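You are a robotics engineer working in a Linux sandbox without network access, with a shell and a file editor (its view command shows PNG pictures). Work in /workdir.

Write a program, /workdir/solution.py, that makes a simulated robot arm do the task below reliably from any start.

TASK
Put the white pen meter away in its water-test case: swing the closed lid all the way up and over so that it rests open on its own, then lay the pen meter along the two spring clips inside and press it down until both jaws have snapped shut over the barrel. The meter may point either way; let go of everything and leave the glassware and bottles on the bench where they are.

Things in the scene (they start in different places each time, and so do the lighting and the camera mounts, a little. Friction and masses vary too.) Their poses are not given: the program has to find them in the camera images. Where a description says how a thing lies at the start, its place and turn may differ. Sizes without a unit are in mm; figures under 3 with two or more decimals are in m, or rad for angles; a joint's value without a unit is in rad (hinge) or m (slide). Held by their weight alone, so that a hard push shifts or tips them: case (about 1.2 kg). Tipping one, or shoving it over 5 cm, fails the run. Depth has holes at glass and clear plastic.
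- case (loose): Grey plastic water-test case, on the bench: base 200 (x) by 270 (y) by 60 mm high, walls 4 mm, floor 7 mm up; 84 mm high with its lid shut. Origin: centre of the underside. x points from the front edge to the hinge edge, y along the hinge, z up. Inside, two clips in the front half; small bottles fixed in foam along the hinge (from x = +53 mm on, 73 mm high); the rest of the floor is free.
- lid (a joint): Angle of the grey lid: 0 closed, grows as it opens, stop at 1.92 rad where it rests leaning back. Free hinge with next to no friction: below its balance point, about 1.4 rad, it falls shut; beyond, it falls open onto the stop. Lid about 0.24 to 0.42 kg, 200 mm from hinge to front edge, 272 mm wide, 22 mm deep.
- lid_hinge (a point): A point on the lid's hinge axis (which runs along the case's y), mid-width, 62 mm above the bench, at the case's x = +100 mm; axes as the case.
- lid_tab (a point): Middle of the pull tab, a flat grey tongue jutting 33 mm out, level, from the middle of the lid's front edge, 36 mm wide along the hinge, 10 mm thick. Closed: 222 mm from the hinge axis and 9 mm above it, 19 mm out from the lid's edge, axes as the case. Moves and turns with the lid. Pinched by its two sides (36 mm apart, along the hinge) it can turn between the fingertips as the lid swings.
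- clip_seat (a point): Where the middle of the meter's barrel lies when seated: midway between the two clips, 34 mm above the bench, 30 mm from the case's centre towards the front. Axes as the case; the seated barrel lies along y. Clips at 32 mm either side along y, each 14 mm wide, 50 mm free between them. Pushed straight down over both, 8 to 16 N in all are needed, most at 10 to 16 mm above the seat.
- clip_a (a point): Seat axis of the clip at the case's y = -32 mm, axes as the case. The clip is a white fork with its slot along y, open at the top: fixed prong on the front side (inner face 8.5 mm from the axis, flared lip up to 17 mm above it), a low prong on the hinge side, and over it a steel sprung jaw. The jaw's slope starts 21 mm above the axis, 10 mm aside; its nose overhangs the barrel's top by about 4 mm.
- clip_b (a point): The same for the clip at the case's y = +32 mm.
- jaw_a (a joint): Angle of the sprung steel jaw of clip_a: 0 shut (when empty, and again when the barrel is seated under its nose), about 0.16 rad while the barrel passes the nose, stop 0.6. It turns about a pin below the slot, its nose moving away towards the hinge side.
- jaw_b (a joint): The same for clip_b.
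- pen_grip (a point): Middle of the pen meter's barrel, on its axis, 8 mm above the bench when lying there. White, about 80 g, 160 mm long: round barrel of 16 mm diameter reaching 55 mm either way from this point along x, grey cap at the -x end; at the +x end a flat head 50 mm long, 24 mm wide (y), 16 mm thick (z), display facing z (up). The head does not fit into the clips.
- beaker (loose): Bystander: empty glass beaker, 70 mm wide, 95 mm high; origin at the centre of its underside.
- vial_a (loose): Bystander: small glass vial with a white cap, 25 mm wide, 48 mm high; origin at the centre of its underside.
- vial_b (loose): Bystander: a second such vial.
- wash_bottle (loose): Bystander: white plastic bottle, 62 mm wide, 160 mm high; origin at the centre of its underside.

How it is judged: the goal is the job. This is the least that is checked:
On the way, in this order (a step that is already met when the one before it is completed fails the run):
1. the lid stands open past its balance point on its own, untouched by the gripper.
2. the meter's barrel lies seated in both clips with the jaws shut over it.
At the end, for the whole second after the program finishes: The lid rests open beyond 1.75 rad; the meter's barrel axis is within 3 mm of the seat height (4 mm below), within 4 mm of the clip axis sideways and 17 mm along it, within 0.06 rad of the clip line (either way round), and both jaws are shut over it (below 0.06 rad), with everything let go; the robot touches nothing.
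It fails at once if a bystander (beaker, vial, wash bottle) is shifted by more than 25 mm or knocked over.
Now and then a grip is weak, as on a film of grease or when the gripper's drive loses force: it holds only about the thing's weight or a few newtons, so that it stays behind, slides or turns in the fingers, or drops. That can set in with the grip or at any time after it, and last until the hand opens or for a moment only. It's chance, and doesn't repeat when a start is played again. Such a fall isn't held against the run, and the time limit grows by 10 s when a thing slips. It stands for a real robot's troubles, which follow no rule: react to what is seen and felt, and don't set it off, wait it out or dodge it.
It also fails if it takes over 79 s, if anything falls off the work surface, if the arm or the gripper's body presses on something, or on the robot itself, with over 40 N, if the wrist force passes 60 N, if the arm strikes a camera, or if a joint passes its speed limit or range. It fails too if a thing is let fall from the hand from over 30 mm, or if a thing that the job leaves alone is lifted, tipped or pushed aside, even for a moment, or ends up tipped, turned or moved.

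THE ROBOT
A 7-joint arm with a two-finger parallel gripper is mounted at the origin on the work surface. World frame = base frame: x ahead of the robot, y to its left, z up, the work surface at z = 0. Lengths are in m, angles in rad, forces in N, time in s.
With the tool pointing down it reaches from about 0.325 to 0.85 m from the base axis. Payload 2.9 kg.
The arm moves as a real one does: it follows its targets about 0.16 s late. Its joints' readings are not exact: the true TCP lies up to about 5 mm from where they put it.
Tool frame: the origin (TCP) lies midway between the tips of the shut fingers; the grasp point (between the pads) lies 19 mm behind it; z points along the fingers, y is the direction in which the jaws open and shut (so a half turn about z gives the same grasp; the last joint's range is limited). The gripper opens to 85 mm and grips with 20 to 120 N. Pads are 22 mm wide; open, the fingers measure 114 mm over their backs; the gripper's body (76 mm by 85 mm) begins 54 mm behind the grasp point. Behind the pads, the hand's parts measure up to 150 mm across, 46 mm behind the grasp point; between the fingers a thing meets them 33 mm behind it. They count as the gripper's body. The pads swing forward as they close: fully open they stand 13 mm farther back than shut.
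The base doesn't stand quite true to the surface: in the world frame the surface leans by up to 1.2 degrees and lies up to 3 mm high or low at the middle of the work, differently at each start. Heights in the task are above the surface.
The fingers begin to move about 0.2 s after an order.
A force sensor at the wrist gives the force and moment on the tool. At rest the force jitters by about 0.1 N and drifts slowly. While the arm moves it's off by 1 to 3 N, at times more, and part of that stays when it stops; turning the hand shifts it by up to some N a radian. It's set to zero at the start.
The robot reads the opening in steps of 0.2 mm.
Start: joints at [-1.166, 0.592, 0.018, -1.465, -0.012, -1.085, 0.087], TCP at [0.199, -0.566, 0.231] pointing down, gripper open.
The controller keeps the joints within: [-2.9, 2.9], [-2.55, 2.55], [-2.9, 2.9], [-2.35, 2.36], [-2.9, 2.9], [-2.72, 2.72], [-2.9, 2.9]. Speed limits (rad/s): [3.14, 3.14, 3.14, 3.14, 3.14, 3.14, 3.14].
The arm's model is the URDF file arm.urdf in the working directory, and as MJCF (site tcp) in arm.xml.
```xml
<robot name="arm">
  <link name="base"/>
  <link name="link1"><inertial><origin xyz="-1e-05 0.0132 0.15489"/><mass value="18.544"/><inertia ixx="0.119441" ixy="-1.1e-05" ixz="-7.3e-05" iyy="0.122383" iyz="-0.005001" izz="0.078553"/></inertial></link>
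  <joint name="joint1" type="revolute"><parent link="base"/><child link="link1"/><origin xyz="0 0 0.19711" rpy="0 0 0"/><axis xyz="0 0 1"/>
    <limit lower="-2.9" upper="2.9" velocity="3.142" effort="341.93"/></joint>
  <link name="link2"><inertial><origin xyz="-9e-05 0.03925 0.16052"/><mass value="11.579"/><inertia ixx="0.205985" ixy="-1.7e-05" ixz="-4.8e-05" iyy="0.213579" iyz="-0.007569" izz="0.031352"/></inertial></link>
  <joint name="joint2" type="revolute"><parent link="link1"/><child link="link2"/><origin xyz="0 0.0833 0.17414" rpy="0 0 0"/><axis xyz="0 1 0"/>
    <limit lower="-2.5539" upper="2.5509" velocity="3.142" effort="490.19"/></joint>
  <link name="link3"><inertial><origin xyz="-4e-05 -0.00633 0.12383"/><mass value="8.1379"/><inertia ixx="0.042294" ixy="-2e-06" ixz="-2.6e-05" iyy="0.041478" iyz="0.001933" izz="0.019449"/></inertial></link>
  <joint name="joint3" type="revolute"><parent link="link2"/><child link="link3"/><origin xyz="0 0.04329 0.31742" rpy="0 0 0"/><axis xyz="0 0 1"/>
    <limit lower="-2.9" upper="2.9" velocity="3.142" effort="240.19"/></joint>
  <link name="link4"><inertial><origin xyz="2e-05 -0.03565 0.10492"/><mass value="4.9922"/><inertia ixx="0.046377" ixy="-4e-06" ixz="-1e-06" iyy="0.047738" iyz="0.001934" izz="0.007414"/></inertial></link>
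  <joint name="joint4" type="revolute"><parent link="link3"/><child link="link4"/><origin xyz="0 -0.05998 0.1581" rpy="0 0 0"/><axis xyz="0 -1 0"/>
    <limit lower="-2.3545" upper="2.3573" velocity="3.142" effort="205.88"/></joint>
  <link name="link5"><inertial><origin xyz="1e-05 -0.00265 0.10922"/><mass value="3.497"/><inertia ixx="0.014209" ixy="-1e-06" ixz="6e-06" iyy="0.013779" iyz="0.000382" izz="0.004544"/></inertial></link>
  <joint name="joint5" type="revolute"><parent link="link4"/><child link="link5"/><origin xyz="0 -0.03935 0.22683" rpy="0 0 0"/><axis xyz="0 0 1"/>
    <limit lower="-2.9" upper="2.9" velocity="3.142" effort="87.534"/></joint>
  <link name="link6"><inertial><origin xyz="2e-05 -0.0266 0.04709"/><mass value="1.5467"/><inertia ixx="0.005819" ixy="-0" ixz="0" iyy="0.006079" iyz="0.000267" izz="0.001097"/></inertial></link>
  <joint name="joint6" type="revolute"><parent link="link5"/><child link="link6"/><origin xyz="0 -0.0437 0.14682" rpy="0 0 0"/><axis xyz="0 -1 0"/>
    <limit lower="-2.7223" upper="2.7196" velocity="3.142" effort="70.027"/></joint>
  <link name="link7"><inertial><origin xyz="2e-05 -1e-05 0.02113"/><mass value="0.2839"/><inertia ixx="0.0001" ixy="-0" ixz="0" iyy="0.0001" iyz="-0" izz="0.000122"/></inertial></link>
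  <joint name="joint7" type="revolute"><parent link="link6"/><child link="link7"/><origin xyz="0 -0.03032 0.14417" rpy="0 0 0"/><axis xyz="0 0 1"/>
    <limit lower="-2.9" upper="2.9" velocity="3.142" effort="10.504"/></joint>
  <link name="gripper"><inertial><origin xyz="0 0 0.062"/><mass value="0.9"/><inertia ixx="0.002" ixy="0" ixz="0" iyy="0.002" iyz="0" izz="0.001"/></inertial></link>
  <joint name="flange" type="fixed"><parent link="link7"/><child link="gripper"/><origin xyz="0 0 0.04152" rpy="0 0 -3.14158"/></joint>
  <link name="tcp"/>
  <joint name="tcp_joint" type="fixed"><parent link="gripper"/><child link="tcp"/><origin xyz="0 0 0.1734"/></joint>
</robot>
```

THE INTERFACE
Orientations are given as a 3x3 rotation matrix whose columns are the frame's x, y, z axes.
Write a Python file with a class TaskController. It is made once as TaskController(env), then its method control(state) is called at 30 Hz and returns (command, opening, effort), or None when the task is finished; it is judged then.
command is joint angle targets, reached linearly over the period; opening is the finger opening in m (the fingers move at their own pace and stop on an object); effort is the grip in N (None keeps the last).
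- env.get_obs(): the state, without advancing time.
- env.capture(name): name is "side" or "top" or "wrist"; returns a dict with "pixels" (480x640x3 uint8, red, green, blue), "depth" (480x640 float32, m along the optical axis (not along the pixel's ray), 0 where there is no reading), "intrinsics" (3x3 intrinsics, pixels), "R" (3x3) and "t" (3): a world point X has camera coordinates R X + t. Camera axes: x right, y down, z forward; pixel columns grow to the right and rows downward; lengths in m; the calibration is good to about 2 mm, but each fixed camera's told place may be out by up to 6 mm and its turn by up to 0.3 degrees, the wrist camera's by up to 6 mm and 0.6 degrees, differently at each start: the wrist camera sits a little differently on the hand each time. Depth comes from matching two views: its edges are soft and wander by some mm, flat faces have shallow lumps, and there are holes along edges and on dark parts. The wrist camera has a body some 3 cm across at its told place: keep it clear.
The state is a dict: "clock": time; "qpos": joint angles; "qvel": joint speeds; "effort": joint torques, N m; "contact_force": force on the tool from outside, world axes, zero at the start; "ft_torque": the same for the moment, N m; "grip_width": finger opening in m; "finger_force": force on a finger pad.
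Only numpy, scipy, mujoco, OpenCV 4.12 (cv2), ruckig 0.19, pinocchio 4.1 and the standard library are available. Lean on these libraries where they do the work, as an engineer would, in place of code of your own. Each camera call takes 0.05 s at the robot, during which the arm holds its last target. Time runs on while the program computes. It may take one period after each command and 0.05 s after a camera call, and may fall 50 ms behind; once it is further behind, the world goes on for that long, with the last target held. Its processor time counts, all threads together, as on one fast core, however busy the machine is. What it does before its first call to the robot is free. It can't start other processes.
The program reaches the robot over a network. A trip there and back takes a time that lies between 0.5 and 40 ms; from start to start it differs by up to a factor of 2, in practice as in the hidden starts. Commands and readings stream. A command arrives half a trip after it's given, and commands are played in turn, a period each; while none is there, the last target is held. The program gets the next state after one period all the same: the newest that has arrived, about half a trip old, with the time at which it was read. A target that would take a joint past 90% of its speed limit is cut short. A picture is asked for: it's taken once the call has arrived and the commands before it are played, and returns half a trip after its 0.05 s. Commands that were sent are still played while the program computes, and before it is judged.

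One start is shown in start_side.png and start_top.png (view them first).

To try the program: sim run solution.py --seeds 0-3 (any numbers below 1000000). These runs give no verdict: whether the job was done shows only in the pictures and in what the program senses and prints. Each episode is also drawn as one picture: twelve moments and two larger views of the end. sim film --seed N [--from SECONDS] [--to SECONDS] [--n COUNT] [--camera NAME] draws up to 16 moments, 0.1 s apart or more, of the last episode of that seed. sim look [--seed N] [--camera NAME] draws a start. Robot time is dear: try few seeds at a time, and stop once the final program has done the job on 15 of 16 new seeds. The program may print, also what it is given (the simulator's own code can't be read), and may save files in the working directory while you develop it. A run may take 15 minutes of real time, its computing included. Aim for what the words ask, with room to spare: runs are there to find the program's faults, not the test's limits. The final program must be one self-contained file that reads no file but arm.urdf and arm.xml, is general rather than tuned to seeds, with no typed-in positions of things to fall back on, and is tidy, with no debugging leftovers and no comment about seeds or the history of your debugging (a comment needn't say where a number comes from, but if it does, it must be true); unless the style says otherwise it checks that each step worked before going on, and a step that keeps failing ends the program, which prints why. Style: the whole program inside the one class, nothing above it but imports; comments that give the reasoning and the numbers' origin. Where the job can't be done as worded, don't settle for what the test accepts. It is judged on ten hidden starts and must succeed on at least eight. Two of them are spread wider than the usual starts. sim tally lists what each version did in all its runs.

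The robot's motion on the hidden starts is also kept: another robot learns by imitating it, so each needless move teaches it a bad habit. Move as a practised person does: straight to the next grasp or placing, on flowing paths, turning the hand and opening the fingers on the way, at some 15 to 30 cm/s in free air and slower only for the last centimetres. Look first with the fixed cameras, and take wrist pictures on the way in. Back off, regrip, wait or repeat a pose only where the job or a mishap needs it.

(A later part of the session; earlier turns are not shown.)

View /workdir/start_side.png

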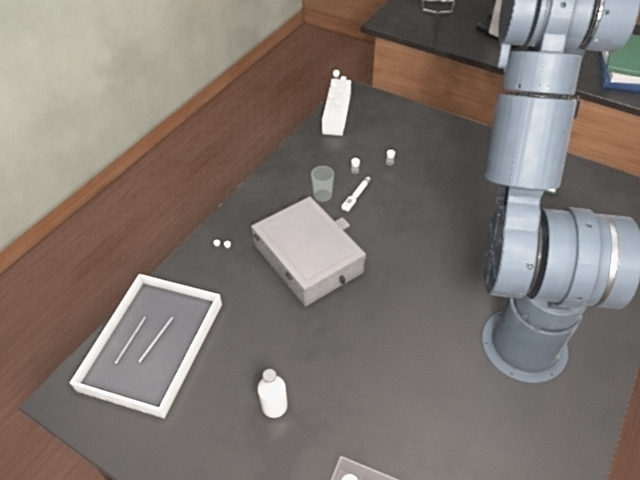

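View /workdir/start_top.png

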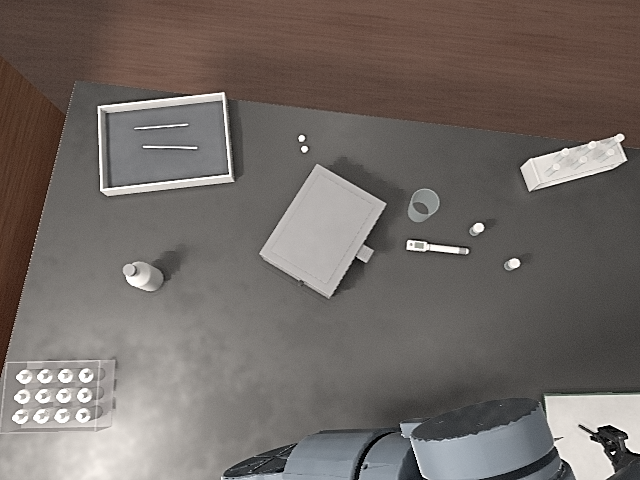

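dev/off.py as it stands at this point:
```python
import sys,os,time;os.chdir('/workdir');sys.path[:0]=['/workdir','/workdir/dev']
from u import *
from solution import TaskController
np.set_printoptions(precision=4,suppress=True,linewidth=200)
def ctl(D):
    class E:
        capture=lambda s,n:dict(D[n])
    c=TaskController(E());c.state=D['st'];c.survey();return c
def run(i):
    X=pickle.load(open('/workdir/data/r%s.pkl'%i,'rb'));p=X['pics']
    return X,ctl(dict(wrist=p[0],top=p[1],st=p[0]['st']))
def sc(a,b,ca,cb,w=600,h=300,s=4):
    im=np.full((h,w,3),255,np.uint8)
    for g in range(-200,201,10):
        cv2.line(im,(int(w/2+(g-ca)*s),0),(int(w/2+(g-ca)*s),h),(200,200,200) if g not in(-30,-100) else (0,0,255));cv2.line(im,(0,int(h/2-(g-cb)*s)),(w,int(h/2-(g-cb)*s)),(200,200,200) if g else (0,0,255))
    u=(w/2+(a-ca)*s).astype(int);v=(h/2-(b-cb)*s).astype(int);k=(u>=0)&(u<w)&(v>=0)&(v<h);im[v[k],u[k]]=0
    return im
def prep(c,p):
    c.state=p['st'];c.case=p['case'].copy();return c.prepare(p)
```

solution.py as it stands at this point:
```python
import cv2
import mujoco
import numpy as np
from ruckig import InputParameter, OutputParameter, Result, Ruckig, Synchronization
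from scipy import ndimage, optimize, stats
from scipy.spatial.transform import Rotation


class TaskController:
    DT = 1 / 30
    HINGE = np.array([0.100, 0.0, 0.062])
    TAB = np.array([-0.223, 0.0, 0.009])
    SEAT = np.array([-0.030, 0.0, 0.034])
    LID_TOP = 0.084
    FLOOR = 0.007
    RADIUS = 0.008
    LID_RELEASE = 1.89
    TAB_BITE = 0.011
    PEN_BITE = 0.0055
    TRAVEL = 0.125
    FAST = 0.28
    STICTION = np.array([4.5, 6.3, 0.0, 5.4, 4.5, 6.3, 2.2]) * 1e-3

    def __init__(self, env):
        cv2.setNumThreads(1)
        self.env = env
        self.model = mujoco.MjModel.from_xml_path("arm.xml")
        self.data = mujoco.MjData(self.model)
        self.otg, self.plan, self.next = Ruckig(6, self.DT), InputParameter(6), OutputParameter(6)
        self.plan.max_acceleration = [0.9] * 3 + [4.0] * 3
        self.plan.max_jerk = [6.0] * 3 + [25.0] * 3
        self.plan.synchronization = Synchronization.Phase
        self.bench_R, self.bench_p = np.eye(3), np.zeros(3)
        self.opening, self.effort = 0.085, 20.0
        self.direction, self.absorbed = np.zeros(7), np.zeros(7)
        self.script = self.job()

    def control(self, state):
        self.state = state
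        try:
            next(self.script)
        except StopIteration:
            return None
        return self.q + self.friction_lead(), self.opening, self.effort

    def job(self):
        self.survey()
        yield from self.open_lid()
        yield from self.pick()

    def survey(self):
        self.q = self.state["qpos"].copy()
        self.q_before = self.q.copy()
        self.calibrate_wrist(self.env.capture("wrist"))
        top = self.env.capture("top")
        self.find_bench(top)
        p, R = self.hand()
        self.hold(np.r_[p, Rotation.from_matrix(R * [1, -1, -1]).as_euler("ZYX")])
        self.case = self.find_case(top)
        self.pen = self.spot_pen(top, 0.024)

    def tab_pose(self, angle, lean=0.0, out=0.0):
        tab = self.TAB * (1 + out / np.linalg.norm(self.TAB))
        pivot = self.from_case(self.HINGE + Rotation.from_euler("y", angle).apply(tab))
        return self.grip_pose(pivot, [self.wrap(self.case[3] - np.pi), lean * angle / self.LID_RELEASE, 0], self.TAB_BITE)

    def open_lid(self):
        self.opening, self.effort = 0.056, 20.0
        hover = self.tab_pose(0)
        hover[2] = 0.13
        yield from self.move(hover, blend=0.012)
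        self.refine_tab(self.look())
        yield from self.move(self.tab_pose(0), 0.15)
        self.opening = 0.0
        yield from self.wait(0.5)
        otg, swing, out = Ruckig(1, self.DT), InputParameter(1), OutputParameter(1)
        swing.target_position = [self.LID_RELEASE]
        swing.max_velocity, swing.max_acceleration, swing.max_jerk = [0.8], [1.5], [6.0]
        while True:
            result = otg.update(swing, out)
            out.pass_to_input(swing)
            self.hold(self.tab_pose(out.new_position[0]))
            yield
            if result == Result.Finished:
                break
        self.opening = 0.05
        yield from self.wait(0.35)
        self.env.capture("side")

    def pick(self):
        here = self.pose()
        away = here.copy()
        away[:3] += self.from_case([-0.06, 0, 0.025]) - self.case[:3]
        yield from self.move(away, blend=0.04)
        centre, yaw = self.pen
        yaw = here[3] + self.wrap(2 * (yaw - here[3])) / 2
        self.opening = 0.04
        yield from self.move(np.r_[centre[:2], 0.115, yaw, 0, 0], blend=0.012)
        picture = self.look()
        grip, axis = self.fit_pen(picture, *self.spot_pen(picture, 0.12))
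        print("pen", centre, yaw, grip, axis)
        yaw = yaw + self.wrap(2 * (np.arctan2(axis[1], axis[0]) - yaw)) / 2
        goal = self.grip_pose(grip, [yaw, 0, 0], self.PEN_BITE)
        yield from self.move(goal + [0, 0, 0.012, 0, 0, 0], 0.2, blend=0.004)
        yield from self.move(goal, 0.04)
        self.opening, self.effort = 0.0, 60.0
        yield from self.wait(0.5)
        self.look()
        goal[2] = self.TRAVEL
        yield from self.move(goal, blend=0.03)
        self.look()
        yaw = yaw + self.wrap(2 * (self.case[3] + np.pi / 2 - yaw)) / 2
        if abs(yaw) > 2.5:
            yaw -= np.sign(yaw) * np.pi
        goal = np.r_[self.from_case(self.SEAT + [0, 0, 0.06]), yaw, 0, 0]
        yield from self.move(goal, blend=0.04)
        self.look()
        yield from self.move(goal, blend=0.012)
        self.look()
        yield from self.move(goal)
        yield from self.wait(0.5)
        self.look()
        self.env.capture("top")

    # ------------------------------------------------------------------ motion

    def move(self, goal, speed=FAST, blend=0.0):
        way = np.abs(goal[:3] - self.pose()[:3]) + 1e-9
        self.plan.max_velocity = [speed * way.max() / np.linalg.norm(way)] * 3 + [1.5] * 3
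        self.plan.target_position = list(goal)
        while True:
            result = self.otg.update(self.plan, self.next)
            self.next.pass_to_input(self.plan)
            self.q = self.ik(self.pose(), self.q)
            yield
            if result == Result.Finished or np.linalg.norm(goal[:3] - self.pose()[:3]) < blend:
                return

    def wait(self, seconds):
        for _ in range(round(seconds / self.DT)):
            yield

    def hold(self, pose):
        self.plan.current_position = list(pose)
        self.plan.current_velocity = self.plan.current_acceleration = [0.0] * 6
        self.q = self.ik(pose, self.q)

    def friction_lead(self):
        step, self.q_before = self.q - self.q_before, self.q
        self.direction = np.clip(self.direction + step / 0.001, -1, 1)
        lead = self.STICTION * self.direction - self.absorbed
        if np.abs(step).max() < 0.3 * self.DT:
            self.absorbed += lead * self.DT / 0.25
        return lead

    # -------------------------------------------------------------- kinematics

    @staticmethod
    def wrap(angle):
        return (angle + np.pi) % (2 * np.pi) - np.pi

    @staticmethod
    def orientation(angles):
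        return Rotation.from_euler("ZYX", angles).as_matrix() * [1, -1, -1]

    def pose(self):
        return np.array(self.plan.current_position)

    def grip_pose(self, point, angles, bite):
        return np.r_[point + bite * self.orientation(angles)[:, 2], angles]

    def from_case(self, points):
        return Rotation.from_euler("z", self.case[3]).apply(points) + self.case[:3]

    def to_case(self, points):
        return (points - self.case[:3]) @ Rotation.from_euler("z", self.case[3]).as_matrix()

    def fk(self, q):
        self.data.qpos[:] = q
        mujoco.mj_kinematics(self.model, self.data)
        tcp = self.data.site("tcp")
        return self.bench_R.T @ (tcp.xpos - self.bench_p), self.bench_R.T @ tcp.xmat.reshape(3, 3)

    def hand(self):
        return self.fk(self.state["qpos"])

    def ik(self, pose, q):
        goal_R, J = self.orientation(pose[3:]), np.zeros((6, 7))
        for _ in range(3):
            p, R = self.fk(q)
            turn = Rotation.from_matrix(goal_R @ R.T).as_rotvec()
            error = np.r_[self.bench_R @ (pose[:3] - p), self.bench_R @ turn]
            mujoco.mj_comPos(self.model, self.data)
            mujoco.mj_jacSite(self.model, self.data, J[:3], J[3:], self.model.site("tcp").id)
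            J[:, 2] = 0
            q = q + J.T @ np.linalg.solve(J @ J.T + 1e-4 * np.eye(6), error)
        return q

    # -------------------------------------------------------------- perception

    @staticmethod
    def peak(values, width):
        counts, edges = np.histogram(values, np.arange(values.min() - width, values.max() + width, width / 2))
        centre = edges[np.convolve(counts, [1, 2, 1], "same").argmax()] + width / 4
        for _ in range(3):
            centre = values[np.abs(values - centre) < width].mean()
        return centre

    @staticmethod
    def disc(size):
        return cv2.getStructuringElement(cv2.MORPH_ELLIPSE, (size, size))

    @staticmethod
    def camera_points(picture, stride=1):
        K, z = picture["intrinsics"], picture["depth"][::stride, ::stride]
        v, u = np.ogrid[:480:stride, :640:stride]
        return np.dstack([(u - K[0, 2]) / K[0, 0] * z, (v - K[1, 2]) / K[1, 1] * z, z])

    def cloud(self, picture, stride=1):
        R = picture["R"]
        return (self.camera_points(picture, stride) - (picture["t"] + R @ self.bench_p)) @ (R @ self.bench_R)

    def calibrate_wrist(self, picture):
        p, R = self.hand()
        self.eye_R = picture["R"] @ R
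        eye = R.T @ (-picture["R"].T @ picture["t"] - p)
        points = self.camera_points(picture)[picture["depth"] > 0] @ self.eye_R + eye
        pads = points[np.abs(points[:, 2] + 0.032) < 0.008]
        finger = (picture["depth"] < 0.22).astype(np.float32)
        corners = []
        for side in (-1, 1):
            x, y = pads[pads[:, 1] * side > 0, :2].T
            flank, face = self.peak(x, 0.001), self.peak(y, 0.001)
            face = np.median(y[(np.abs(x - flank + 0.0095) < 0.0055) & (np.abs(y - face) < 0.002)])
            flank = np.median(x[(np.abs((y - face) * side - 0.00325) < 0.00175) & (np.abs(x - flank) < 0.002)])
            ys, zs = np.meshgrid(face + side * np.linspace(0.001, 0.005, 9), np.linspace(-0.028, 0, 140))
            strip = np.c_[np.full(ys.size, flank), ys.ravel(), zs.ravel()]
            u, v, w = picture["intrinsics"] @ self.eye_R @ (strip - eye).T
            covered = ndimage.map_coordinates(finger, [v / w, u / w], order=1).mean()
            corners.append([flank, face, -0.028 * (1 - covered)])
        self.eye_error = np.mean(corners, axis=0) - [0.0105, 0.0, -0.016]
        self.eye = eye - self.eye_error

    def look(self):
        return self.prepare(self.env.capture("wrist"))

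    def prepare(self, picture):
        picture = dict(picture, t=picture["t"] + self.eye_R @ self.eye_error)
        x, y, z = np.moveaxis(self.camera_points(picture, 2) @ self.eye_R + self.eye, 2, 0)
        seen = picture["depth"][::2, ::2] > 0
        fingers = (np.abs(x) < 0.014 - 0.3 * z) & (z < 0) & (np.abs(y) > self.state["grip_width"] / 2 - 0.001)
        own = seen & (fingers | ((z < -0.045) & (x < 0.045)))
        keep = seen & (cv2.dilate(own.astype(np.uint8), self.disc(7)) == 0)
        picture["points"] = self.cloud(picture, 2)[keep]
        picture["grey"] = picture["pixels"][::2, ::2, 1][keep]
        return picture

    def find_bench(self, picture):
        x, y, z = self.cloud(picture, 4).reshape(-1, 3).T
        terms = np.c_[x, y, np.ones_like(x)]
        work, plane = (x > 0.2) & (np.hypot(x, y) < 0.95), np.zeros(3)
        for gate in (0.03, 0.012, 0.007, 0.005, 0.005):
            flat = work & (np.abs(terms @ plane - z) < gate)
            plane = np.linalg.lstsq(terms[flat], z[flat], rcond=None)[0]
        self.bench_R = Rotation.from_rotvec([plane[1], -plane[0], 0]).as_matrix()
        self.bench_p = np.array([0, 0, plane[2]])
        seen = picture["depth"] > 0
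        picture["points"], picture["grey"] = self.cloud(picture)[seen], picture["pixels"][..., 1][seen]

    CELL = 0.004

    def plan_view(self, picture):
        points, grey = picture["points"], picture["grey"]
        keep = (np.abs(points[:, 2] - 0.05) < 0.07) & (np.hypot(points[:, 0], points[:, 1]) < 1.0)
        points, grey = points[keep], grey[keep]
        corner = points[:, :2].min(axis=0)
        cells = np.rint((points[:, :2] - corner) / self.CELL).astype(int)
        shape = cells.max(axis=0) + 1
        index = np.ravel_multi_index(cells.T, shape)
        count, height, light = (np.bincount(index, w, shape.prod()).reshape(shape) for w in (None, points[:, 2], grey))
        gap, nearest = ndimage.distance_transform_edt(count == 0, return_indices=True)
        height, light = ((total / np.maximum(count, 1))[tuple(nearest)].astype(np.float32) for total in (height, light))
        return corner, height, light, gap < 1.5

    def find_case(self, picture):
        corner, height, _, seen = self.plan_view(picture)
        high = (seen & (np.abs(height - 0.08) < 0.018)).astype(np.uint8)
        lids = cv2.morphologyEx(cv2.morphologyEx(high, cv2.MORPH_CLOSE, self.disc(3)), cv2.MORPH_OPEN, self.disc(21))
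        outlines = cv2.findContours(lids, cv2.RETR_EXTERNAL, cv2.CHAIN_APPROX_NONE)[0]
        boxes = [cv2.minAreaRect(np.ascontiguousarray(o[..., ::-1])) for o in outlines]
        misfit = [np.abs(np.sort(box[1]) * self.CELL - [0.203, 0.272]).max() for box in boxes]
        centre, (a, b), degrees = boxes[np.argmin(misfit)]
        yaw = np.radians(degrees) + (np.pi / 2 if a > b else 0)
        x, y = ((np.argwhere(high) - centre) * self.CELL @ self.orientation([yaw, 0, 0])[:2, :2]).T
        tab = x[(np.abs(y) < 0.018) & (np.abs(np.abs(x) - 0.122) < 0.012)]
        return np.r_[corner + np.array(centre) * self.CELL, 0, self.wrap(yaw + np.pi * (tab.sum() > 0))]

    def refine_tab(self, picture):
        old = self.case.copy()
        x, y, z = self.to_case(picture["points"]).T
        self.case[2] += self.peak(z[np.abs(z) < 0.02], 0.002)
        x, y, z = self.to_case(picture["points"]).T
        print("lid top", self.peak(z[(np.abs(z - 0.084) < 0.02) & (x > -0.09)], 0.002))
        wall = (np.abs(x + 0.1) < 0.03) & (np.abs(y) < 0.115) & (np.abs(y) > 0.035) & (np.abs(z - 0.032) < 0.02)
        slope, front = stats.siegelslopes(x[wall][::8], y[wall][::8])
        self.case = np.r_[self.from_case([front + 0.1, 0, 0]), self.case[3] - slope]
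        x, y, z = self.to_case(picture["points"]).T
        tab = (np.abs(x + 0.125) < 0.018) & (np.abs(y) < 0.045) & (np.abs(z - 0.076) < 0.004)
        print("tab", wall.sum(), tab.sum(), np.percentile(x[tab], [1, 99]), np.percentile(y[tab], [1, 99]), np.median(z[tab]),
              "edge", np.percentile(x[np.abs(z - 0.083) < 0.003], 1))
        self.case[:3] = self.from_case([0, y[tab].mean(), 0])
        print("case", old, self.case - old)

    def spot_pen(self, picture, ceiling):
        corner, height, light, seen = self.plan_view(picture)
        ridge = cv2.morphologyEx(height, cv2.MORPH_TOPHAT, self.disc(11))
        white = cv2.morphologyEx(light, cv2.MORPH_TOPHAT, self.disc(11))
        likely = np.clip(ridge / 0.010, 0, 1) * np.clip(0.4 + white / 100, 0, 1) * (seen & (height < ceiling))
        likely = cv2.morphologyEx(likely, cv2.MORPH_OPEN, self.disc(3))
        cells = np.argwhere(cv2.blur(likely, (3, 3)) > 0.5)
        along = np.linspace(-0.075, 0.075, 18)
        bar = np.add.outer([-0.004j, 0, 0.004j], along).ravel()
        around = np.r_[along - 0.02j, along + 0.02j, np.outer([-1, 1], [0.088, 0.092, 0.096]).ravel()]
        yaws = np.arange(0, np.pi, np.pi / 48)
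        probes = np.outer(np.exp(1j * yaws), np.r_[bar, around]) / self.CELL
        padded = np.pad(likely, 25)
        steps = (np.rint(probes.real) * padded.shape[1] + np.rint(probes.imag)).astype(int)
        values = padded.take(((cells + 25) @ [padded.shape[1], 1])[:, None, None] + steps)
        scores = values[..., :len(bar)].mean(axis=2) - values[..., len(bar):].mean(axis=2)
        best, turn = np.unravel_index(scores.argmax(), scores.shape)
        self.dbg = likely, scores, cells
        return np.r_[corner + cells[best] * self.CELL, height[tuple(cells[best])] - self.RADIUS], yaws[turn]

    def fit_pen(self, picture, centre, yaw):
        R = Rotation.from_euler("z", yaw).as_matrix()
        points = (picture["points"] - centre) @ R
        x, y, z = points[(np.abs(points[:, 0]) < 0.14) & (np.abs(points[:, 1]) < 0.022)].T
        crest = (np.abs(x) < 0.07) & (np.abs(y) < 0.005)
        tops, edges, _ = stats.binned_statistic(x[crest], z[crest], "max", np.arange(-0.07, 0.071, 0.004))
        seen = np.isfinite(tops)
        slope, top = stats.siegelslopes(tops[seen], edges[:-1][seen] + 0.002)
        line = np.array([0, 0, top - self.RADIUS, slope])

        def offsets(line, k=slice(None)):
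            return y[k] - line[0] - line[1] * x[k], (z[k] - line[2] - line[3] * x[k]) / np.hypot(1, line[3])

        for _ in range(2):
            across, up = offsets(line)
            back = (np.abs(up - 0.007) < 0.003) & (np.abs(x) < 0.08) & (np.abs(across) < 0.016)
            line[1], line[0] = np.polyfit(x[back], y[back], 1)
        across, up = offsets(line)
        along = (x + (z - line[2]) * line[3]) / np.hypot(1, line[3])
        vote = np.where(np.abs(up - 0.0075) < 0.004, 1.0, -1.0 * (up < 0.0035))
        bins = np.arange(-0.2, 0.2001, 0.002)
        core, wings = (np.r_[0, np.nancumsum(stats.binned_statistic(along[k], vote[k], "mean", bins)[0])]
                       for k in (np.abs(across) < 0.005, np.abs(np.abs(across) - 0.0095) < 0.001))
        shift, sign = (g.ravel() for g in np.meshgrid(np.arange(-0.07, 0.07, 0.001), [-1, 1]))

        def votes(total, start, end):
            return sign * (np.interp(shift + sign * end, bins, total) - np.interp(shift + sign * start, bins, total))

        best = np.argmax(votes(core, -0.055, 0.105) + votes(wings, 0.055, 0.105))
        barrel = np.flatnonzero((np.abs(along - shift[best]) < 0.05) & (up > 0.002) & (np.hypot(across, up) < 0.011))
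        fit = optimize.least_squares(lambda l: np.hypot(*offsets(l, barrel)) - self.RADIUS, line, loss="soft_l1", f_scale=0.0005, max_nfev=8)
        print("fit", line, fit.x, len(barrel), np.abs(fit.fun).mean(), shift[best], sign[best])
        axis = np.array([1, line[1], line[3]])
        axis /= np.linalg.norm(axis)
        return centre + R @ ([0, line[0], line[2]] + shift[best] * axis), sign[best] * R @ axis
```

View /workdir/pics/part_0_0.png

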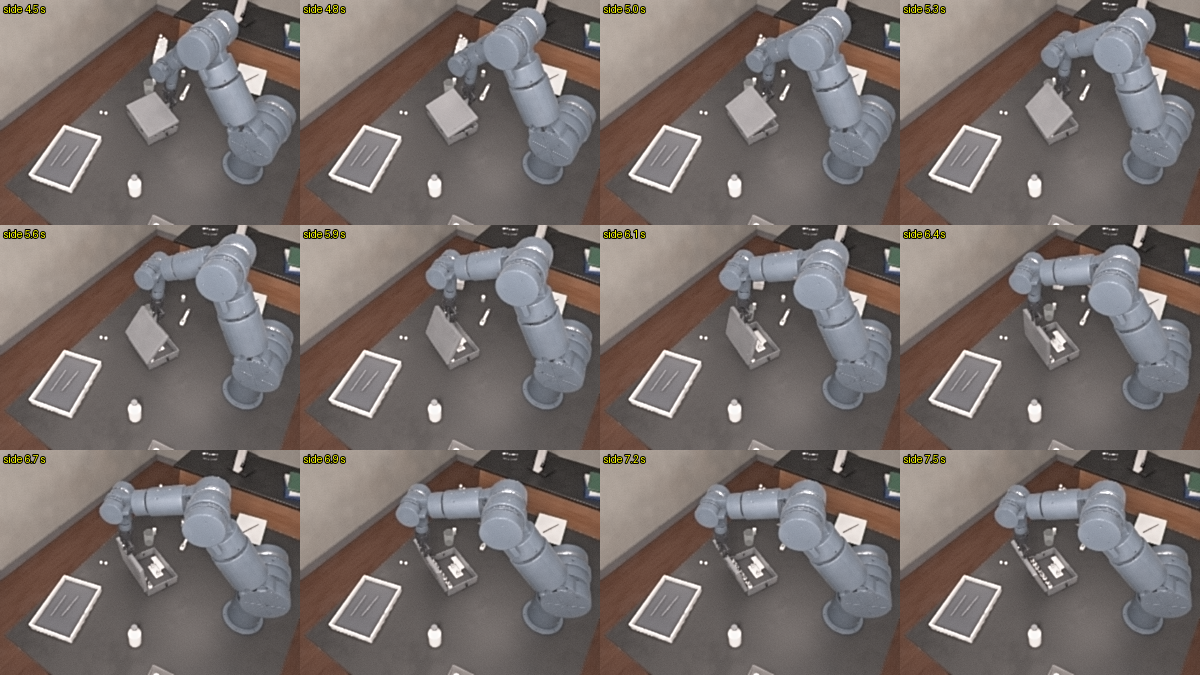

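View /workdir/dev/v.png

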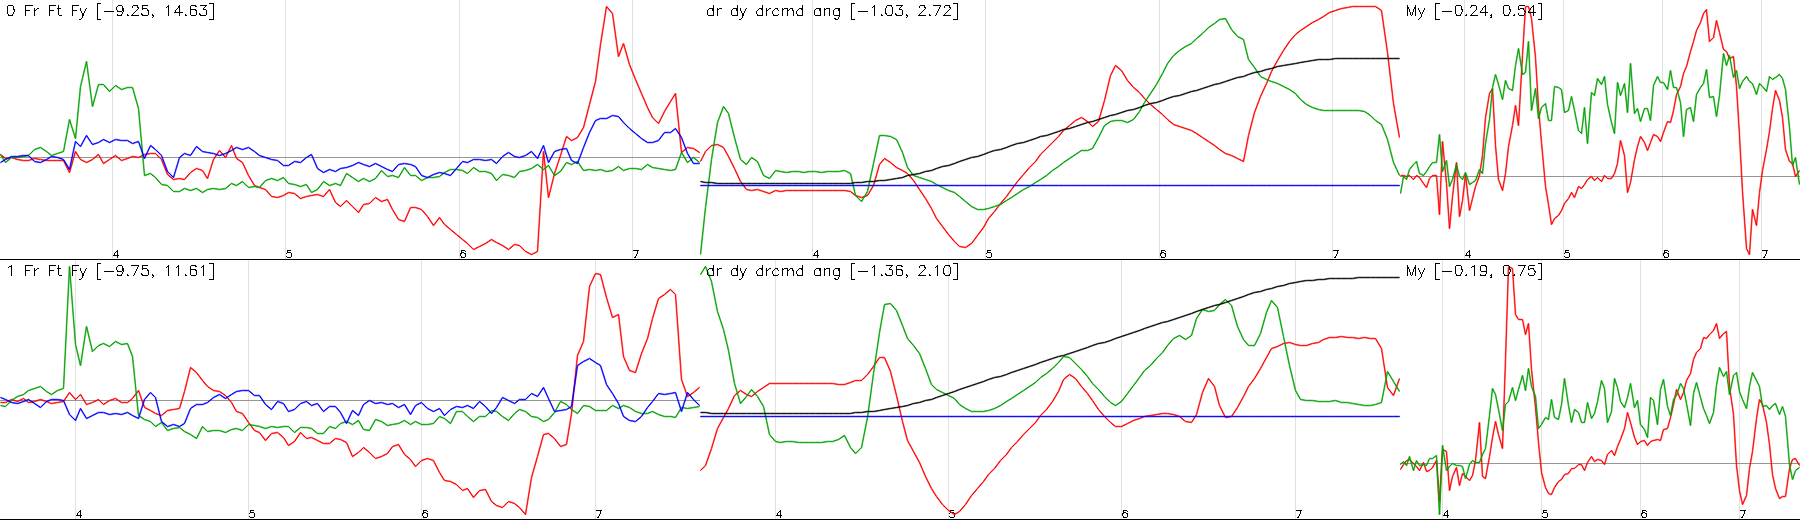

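```bash
cd /workdir; python - <<'E'
s=open('solution.py').read()
def cut(a,b,new):
    global s
    i=s.index(a);j=s.index(b) if b else len(s);s=s[:i]+new+s[j:]
s=s.replace("ndimage, optimize, stats","ndimage, stats").replace("PEN_BITE = 0.0055","PEN_BITE = 0.005\n    GRIP_SHIFT = 0.005\n    PEN_OPENING = 0.046").replace("TRAVEL = 0.125","TRAVEL = 0.12")
s=s.replace("class TaskController:\n","class TaskController:\n    class GiveUp(Exception):\n        pass\n\n")
s=s.replace("""            return None
        return self.q +""","""            return None
        except self.GiveUp as reason:
            print(f"Giving up: {reason}.")
            return None
        return self.q +""")
s=s.replace("        self.state = state\n","        self.state = state\n        self.forces.append(state[\"contact_force\"])\n")
s=s.replace("        self.script = self.job()","        self.forces = deque(maxlen=6)\n        self.script = self.job()").replace("import cv2","from collections import deque\n\nimport cv2",1)
cut("    def job(","    def survey",'''    def job(self):
        self.survey()
        yield from self.insist(self.open_lid, 4, "the lid does not stay open")
        yield from self.insist(self.stow_pen, 5, "the meter cannot be seated in its clips")
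        print("Done: the lid rests open and the meter is seated.")

    def insist(self, step, tries, complaint):
        for _ in range(tries):
            trouble = yield from step()
            if not trouble:
                return
            print(f"{self.state['clock']:.1f} s: {trouble}.")
        raise self.GiveUp(complaint)

''')
s=s.replace("        self.pen = self.spot_pen(top, 0.024)\n","""        self.pen_spot = self.spot_pen(top, 0.024)
        if self.pen_spot is None:
            raise self.GiveUp("the top camera shows no pen meter")
        self.pen = self.pen_home = None
""")
cut("    def tab_pose","    # ------------------------------------------------------------------ motion",'''    # --------------------------------------------------------------------- lid

    def open_lid(self):
        self.opening, self.effort = 0.056, 20.0
        self.choose_swing()
        hover = self.tab_pose(0)
        hover[2] = 0.13
        yield from self.move(hover, blend=0.012)
        if not self.refine_tab(self.look()):
            yield from self.move(hover)
            return "the wrist camera does not show the tab"
        if (yield from self.descend(self.tab_pose(0), 0.06)):
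            return "the fingers met something on the way to the tab"
        unloaded = self.force()
        if not (yield from self.pinch(0.036)):
            return "the fingers missed the tab"
        angle = yield from self.swing(unloaded)
        if angle < 1.2:
            yield from self.release(0.056)
            return "the tab slipped out of the fingers"
        yield from self.release(self.PEN_OPENING)
        for _ in range(6):
            angle = self.lid_angle(self.look())
            print("lid", angle)
            if angle > 1.75 or angle < 0.2:
                break
            yield from self.wait(0.2)
        yield from self.move(self.pose() + np.r_[self.case_axes() @ [-0.055, 0, 0.02], 0, 0, 0], blend=0.035)
        return None if angle > 1.75 else "the lid fell shut"

    def tab_pose(self, angle, give=0.0):
        tab = self.TAB * (1 + give / np.linalg.norm(self.TAB))
        pivot = self.from_case(self.HINGE + Rotation.from_euler("y", angle).apply(tab))
        lean = np.interp(angle, [0, self.LID_RELEASE], self.leans)
        return self.grip_pose(pivot, [self.tab_yaw, lean, 0], self.TAB_BITE)

    def choose_swing(self):
        self.tab_yaw, self.leans = 0.0, [0.0, 0.0]
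        self.tab_yaw = self.grip_yaw(self.case[3], self.pose()[3], self.tab_pose(0), self.tab_pose(self.LID_RELEASE))
        for end, angles in enumerate(([0.0], [1.5, self.LID_RELEASE])):
            for lean in sorted(np.linspace(-0.6, 0.6, 13), key=abs):
                self.leans[end] = lean
                if all(self.within_reach(self.tab_pose(angle)) for angle in angles):
                    break
            else:
                raise self.GiveUp("the lid's swing is out of reach")

    def swing(self, unloaded):
        otg, arc, now = Ruckig(1, self.DT), InputParameter(1), OutputParameter(1)
        arc.target_position = [self.LID_RELEASE]
        arc.max_velocity, arc.max_acceleration, arc.max_jerk = [0.85], [1.8], [8.0]
        give, result = 0.0, Result.Working
        while result == Result.Working:
            result = otg.update(arc, now)
            now.pass_to_input(arc)
            angle, before = now.new_position[0], self.pose()
            spoke = self.hand()[0] + [0, 0, self.TAB_BITE] - self.from_case(self.HINGE)
            load = self.state["contact_force"] - unloaded
            push = load @ spoke / np.linalg.norm(spoke)
            give += 0.0004 * (push - 3.0 * np.sin(angle)) * self.DT
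            self.hold(self.tab_pose(angle, give - 0.003 * np.sin(angle) ** 2))
            yield
            if self.state["grip_width"] < 0.03 or np.linalg.norm(load) > 35:
                self.plan.current_velocity = list((self.pose() - before) / self.DT)
                break
        return angle

    # --------------------------------------------------------------- pen meter

    def stow_pen(self):
        self.opening = self.PEN_OPENING
        if self.pen is None:
            yield from self.approach_pen()
            if self.pen is None:
                return "the wrist camera does not show the meter"
        (middle, axis), self.pen = self.pen, None
        grip = middle + self.GRIP_SHIFT * axis
        yaw = self.pen_yaw(grip, np.arctan2(axis[1], axis[0]))
        head = np.sign(axis[:2] @ [np.cos(yaw), np.sin(yaw)])
        grasp = self.grip_pose(grip, [yaw, -head * np.arcsin(axis[2]), 0], self.PEN_BITE)
        if self.pen_home is None:
            self.pen_home = grip, axis
        if (yield from self.descend(grasp, 0.04)) and self.pose()[2] > grasp[2] + 0.003:
            yield from self.rise()
            return "the fingers met something on the way to the meter"
        self.effort = 50.0
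        if not (yield from self.pinch(2 * self.RADIUS)):
            yield from self.release(0.03)
            yield from self.rise()
            return "the fingers missed the barrel"
        held = grasp[4], self.PEN_BITE
        if not self.on_clip_line(middle, axis, 0.03, 0.3):
            held = yield from self.carry()
        if not self.holding_pen():
            yield from self.release(self.PEN_OPENING)
            yield from self.rise()
            return "the meter slipped out of the fingers"
        if held is None:
            yield from self.lay_back(head)
            return "the meter turned in the fingers"
        yield from self.press(self.seat_pose(*held))
        yield from self.release(0.032)
        yield from self.rise(0.09)
        picture = self.look()
        self.refine_seat(picture)
        self.pen = self.fit_pen(picture, self.from_case(self.SEAT), self.case[3] + np.pi / 2)
        if self.pen is None or not self.on_clip_line(*self.pen, 0.0025, 0.04):
            return "the meter is not down in both clips"
        return None

    def approach_pen(self):
        spot, self.pen_spot = self.pen_spot, None
        if spot is None:
            spot = self.spot_pen(self.look(), 0.11)
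        if spot is None:
            yield from self.rise(0.3)
            spot = self.spot_pen(self.look(), 0.11)
        if spot is not None:
            yield from self.move(np.r_[spot[0][:2], self.TRAVEL, self.pen_yaw(*spot), 0, 0], blend=0.012)
            picture = self.look()
            spot = self.spot_pen(picture, 0.11)
            self.pen = spot and self.fit_pen(picture, *spot)

    def pen_yaw(self, point, yaw):
        now = self.pose()[3]
        over_clips = self.grip_yaw(self.case[3] + np.pi / 2, now, self.from_case(self.SEAT))
        nearby = np.linalg.norm(point[:2] - self.pose()[:2]) < 0.07
        return self.grip_yaw(yaw, now if nearby else (now + over_clips) / 2, point)

    def holding_pen(self):
        return self.state["grip_width"] > 0.012

    def seat_pose(self, pitch, bite):
        seat = self.from_case(self.SEAT)
        return self.grip_pose(seat, [self.grip_yaw(self.case[3] + np.pi / 2, self.pose()[3], seat), pitch, 0], bite)

    def carry(self):
        def lost():
            return not self.holding_pen()

        if (yield from self.rise(blend=0.025, until=lost)):
            return None
        held = self.pen_in_hand(self.look())
        if held is None:
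            return None
        hover = self.seat_pose(*held)
        hover[2] = self.TRAVEL - 0.01
        if (yield from self.move(hover, blend=0.008, until=lost)):
            return None
        for _ in range(3):
            picture = self.look()
            held = self.pen_in_hand(picture)
            if held is None or self.refine_seat(picture):
                return held
            yield from self.move(hover)
        raise self.GiveUp("the wrist camera does not show the inside of the case")

    def press(self, seated):
        def above(height):
            return seated + [0, 0, height, 0, 0, 0]

        yield from self.move(above(0.032), sink=0.04)
        unloaded = self.force()

        def stopped():
            push = (self.state["contact_force"] - unloaded)[2]
            return push > (8 if self.hand()[0][2] < seated[2] + 0.003 else 30)

        if (yield from self.move(above(0.003), 0.04, sink=0.01, until=stopped)) or \\
                (yield from self.move(seated, 0.01, until=stopped)):
            self.ease_off()

    def lay_back(self, head):
        grip, axis = self.pen_home
        yaw = self.grip_yaw(np.arctan2(axis[1], axis[0]), self.pose()[3], grip)
        towards_head = head * np.array([np.cos(yaw), np.sin(yaw), 0])
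        end = grip + 0.02 * axis + 0.08 * towards_head
        arc = [np.r_[end + 0.1 * ([0, 0, np.sin(a)] - np.cos(a) * towards_head), yaw, 0, 0] for a in (1.1, 0.8, 0.5, 0)]
        yield from self.move(np.r_[arc[0][:2], self.TRAVEL, arc[0][3:]], blend=0.01)
        self.effort = 20.0
        for pose in arc[:-1]:
            yield from self.move(pose, 0.12, blend=0.012)
        yield from self.descend(arc[-1], 0.03)
        yield from self.release(self.PEN_OPENING)
        yield from self.rise()

    def on_clip_line(self, middle, axis, height, slope):
        x, y, z = self.to_case(middle) - self.SEAT
        across, _, up = axis @ self.case_axes()
        print("line", np.array([x, y, z]) * 1000, np.array([across, up]))
        return abs(x) < 0.005 and abs(y) < 0.015 and abs(z) < height and abs(across) < 0.08 and abs(up) < slope

''')
cut("    def move(","    def wait(",'''    def move(self, goal, speed=FAST, blend=0.0, sink=0.0, until=None):
        way = np.abs(goal[:3] - self.pose()[:3]) + 1e-9
        self.plan.max_velocity = [max(sink, speed * way.max() / np.linalg.norm(way))] * 3 + [1.5] * 3
        self.plan.target_position, self.plan.target_velocity = list(goal), [0, 0, -sink, 0, 0, 0]
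        while True:
            result = self.advance()
            yield
            if until and until():
                return True
            left = goal - self.pose()
            if result != Result.Working or (np.linalg.norm(left[:3]) < blend and abs(left[3]) < 0.15):
                return False

    def advance(self):
        result = self.otg.update(self.plan, self.next)
        self.next.pass_to_input(self.plan)
        self.q = self.ik(self.pose(), self.q)
        return result

    def rise(self, height=TRAVEL, **options):
        goal = self.pose()
        goal[2] = height
        return (yield from self.move(goal, **options))

    def descend(self, goal, slow):
        unloaded = self.force()

        def touched():
            return (self.state["contact_force"] - unloaded)[2] > 8

        if (yield from self.move(goal + [0, 0, 0.012, 0, 0, 0], sink=slow, until=touched)) or \\
                (yield from self.move(goal, slow, until=touched)):
            self.ease_off()
            return True
        return False

    def ease_off(self):
        self.hold(np.r_[self.pose()[:2], self.hand()[0][2], self.pose()[3:]])

    def force(self):
        return np.mean(self.forces, axis=0)

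    def pinch(self, width):
        self.opening = 0.0
        for _ in range(30):
            before = self.state["grip_width"]
            yield
            if before < width + 0.004 and abs(self.state["grip_width"] - before) < 0.0005:
                break
        return abs(self.state["grip_width"] - width) < 0.004

    def release(self, opening):
        self.opening = opening
        self.plan.control_interface, self.plan.target_velocity = ControlInterface.Velocity, [0.0] * 6
        for _ in range(45):
            result = self.advance()
            yield
            if result != Result.Working and self.state["grip_width"] > opening - 0.008:
                self.plan.control_interface = ControlInterface.Position
                return
        raise self.GiveUp("the fingers do not open")

''')
s=s.replace("import InputParameter","import ControlInterface, InputParameter")
cut("    def from_case","    def fk(",'''    @staticmethod
    def grip_yaw(yaw, wanted, *places):
        options = yaw + np.pi * np.arange(-2, 3)
        twist = np.max([np.abs(np.arctan2(p[1], p[0]) + 0.08 - options) for p in places], axis=0)
        return options[np.argmin(np.abs(options - wanted) + 100 * (twist > 2.75))]

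    def within_reach(self, pose):
        wrist = self.bench_R @ (pose[:3] - 0.359 * self.orientation(pose[3:])[:, 2]) + self.bench_p
        return 0.36 < np.linalg.norm(wrist - [0, 0, 0.371]) < 0.825

    def case_axes(self):
        return Rotation.from_euler("z", self.case[3]).as_matrix()

    def from_case(self, point):
        return self.case_axes() @ point + self.case[:3]

    def to_case(self, points):
        return (points - self.case[:3]) @ self.case_axes()

''')
s=s.replace('''        picture["grey"] = picture["pixels"][::2, ::2, 1][keep]
''','''        picture["grey"] = picture["pixels"][::2, ::2, 1][keep]
        picture["in_hand"] = x[keep], y[keep], z[keep]
''')
s=s.replace('''        centre, (a, b), degrees''','''        if min(misfit, default=1) > 0.03:
            raise self.GiveUp("the top camera shows no closed case")
        centre, (a, b), degrees''')
cut("    def refine_tab","    def spot_pen",'''    @staticmethod
    def fit_line(x, y, gate):
        few = slice(None, None, 1 + len(x) // 150)
        line = stats.siegelslopes(y[few], x[few])[:2]
        close = np.abs(np.polyval(line, x) - y) < gate
        return np.polyfit(x[close], y[close], 1) if close.sum() > 5 else np.array(line)

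    def refine_tab(self, picture):
        x, y, z = self.to_case(picture["points"]).T
        bench = z[np.abs(z) < 0.025]
        if len(bench) < 500:
            return False
        level = self.peak(bench, 0.002)
        top = (np.abs(z - level - 0.083) < 0.003) & (np.abs(x + 0.09) < 0.05) & (np.abs(y) < 0.11)
        if top.sum() < 1000:
            return False
        edge, bins, _ = stats.binned_statistic(y[top], x[top], "min", np.arange(-0.11, 0.111, 0.004))
        seen = np.isfinite(edge)
        slope, front = self.fit_line(bins[:-1][seen] + 0.002, edge[seen], 0.002)
        tab = (np.abs(x - front + 0.02) < 0.012) & (np.abs(y) < 0.06) & (np.abs(z - level - 0.076) < 0.004)
        if tab.sum() < 200:
            return False
        side = y[tab].mean()
        print("tab", np.array([front + slope * side + 0.1035, side, level, slope]) * 1000)
        self.case = np.r_[self.from_case([front + slope * side, side, level]), self.case[3] - slope]
        self.case[:3] = self.from_case([0.1035, 0, 0])
        return True

    def lid_angle(self, picture):
        x, y, z = (self.to_case(picture["points"][::5]) - self.HINGE).T
        near = (np.abs(y) < 0.13) & (np.abs(np.hypot(x, z) - 0.145) < 0.065) & (z > 0.005)
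        angles = np.linspace(0, 1.92, 33)
        depth = np.outer(np.sin(angles), x[near]) + np.outer(np.cos(angles), z[near])
        counts = (np.abs(depth - 0.016) < 0.011).sum(axis=1)
        return angles[counts.argmax()] if counts.max() > 50 else np.nan

    def refine_seat(self, picture):
        x, y, z = self.to_case(picture["points"]).T
        floor = z[(np.abs(x - 0.025) < 0.02) & (np.abs(y) < 0.12) & (np.abs(z - self.FLOOR) < 0.01)]
        off = np.where(x > -0.02, x - 0.053, x + 0.096)
        faces = (np.abs(off) < 0.03) & (np.abs(y) < 0.11) & (np.abs(z - 0.025) < 0.01)
        if len(floor) < 200 or faces.sum() < 200:
            return False
        level = self.peak(floor, 0.0015) - self.FLOOR
        slope, shift = self.fit_line(y[faces], off[faces], 0.002)
        self.case = np.r_[self.from_case([shift, 0, level]), self.case[3] - slope]
        x, y, z = self.to_case(picture["points"]).T
        side = np.sign(np.sin(self.pose()[3] - self.case[3]))
        strip = (np.abs(x + 0.03) < 0.021) & (np.abs(y * side - 0.06) < 0.04) & (np.abs(z - 0.008) < 0.003)
        order = np.argsort(y[strip] * side)
        if len(order) > 200:
            end = y[strip][order][np.cumsum(z[strip][order] - 0.0083).argmax()]
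            print("seat", np.array([shift, level, slope, end]) * 1000, faces.sum())
        return True

    def pen_in_hand(self, picture):
        x, y, z = picture["in_hand"]
        crest = (np.abs(y) < 0.003) & (np.abs(x - 0.015) < 0.03) & (np.abs(z + 0.015) < 0.035)
        if crest.sum() < 100:
            return None
        slope, top = self.fit_line(x[crest], z[crest], 0.0015)
        on_line = np.abs(z[crest] - top - slope * x[crest]) < 0.0015
        pitch = np.arctan(slope)
        k = (np.abs(y) < 0.012) & (np.abs(x - 0.03) < 0.012) & (np.abs(z - top - slope * x) < 0.004)
        print("held", np.array([pitch, -top - self.RADIUS / np.cos(pitch), y[k].mean()]) * 1000, on_line.sum())
        if on_line.sum() < 100 or abs(pitch) > 0.3:
            return None
        return -pitch, -top - self.RADIUS / np.cos(pitch)

''')
s=s.replace('''        along = np.linspace(-0.075''','''        if not len(cells):
            return None
        along = np.linspace(-0.075''').replace('''        self.dbg = likely, scores, cells
''','''        print("spot", scores.max())
        if scores.max() < 0.4:
            return None
''')
cut("    def fit_pen",None,'''    def fit_pen(self, picture, centre, yaw):
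        R = Rotation.from_euler("z", yaw).as_matrix()
        points = (picture["points"] - centre) @ R
        x, y, z = points[(np.abs(points[:, 0]) < 0.14) & (np.abs(points[:, 1]) < 0.022)].T
        crest = (np.abs(x) < 0.07) & (np.abs(y) < 0.005)
        if crest.sum() < 100:
            return None
        tops, edges, _ = stats.binned_statistic(x[crest], z[crest], "max", np.arange(-0.07, 0.071, 0.004))
        seen = np.isfinite(tops)
        rise, drift = self.fit_line(edges[:-1][seen] + 0.002, tops[seen], 0.002), np.zeros(2)
        for _ in range(2):
            below = np.polyval(rise, x) - z
            back = (np.abs(below - 0.001) < 0.003) & (np.abs(y - np.polyval(drift, x)) < 0.016)
            if back.sum() < 100:
                return None
            drift = np.polyfit(x[back], y[back], 1)
            across = np.abs(y - np.polyval(drift, x))
            crest = back & (across < 0.0025)
            if crest.sum() < 30:
                return None
            rise = np.polyfit(x[crest], z[crest], 1)
        axis = np.array([1, drift[0], rise[0]])
        axis /= np.linalg.norm(axis)
        origin = np.array([0, drift[1], rise[1] - self.RADIUS / axis[0]])
        along, below = (np.c_[x, y, z] - origin) @ axis, np.polyval(rise, x) - z
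        vote = np.where(np.abs(below) < 0.004, 1.0, -1.0 * (below > 0))
        bins = np.arange(-0.2, 0.2001, 0.002)
        shift, sign = (grid.ravel() for grid in np.meshgrid(np.arange(-0.07, 0.07, 0.001), [-1, 1]))

        def support(strip, start, end):
            mean = np.histogram(along[strip], bins, weights=vote[strip])[0] / np.maximum(np.histogram(along[strip], bins)[0], 1)
            total = np.r_[0, np.cumsum(mean)] * 0.002
            return sign * (np.interp(shift + sign * end, bins, total) - np.interp(shift + sign * start, bins, total))

        length = support(across < 0.005, -0.055, 0.105)
        best = np.argmax(length + support(np.abs(across - 0.0095) < 0.001, 0.055, 0.105))
        print("fit", length[best], shift[best], sign[best], axis)
        if length[best] < 0.08:
            return None
        return centre + R @ (origin + shift[best] * axis), sign[best] * R @ axis
''')
open('solution.py','w').write(s)
import sys;sys.path.insert(0,'dev')
from off import *
for sd in(0,1):
    X,c=run(sd);P=X['pics']
    c.refine_tab(prep(c,P[2]));print(c.to_case(P[3]['case'][:3])*1000,c.case[3]-P[3]['case'][3])
    p=prep(c,P[4]);print(c.fit_pen(p,*c.spot_pen(p,.11)))
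    for i in (5,6,8,9): c.pen_in_hand(prep(c,P[i]))
    c.plan.current_position=list(X['log'][-1]['pose'])
    for i in (7,8,9): c.refine_seat(prep(c,P[i]))
E
```

```text
spot 0.84274894
tab [-2.3609 10.6007 -4.2334  2.6874]
[-0.0771 -0.0868  0.    ] -0.00025361052000905104
spot 0.98392266
fit 0.1563479853479852 -0.02699999999999997 1 [ 1.     -0.0041  0.0091]
(array([ 0.5397, -0.3441,  0.0031]), array([-0.1911,  0.9815,  0.0091]))
held [ 0.8809  4.3029 -0.3353] 1043
held [-1.6201  4.2662 -0.3769] 1053
held [-3.3633  4.256  -0.4829] 1045
held [-4.2181  4.2191 -0.399 ] 1054
seat [  4.4218   0.1922  -3.4895 -43.4842] 1157
seat [  4.3544  -0.1794  -2.0701 -44.3463] 2549
seat [  4.0685  -0.3954  -1.5549 -44.7222] 3415
spot 0.875787
tab [ -3.574   -1.4885  -3.2073 -33.4828]
[-0.0719  0.296  -0.    ] 0.0030893598013634893
spot 0.90624404
fit 0.12976778622134655 -0.01899999999999996 1 [ 1.     -0.0023  0.0051]
(array([ 0.4839, -0.3919,  0.0054]), array([0.8979, 0.4402, 0.0051]))
held [-1.4299  4.9006  0.1754] 1095
held [-6.9591  4.8632  0.3043] 1102
held [-6.6001  4.9072  0.2269] 1110
held [-4.0446  4.8949  0.2179] 1110
seat [ -1.5327  -0.6291  35.654  -45.2851] 1156
seat [ -1.0052  -0.9271   4.0634 -44.9141] 2166
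seat [ -1.9041  -0.9474  -2.196  -44.7024] 3128
```

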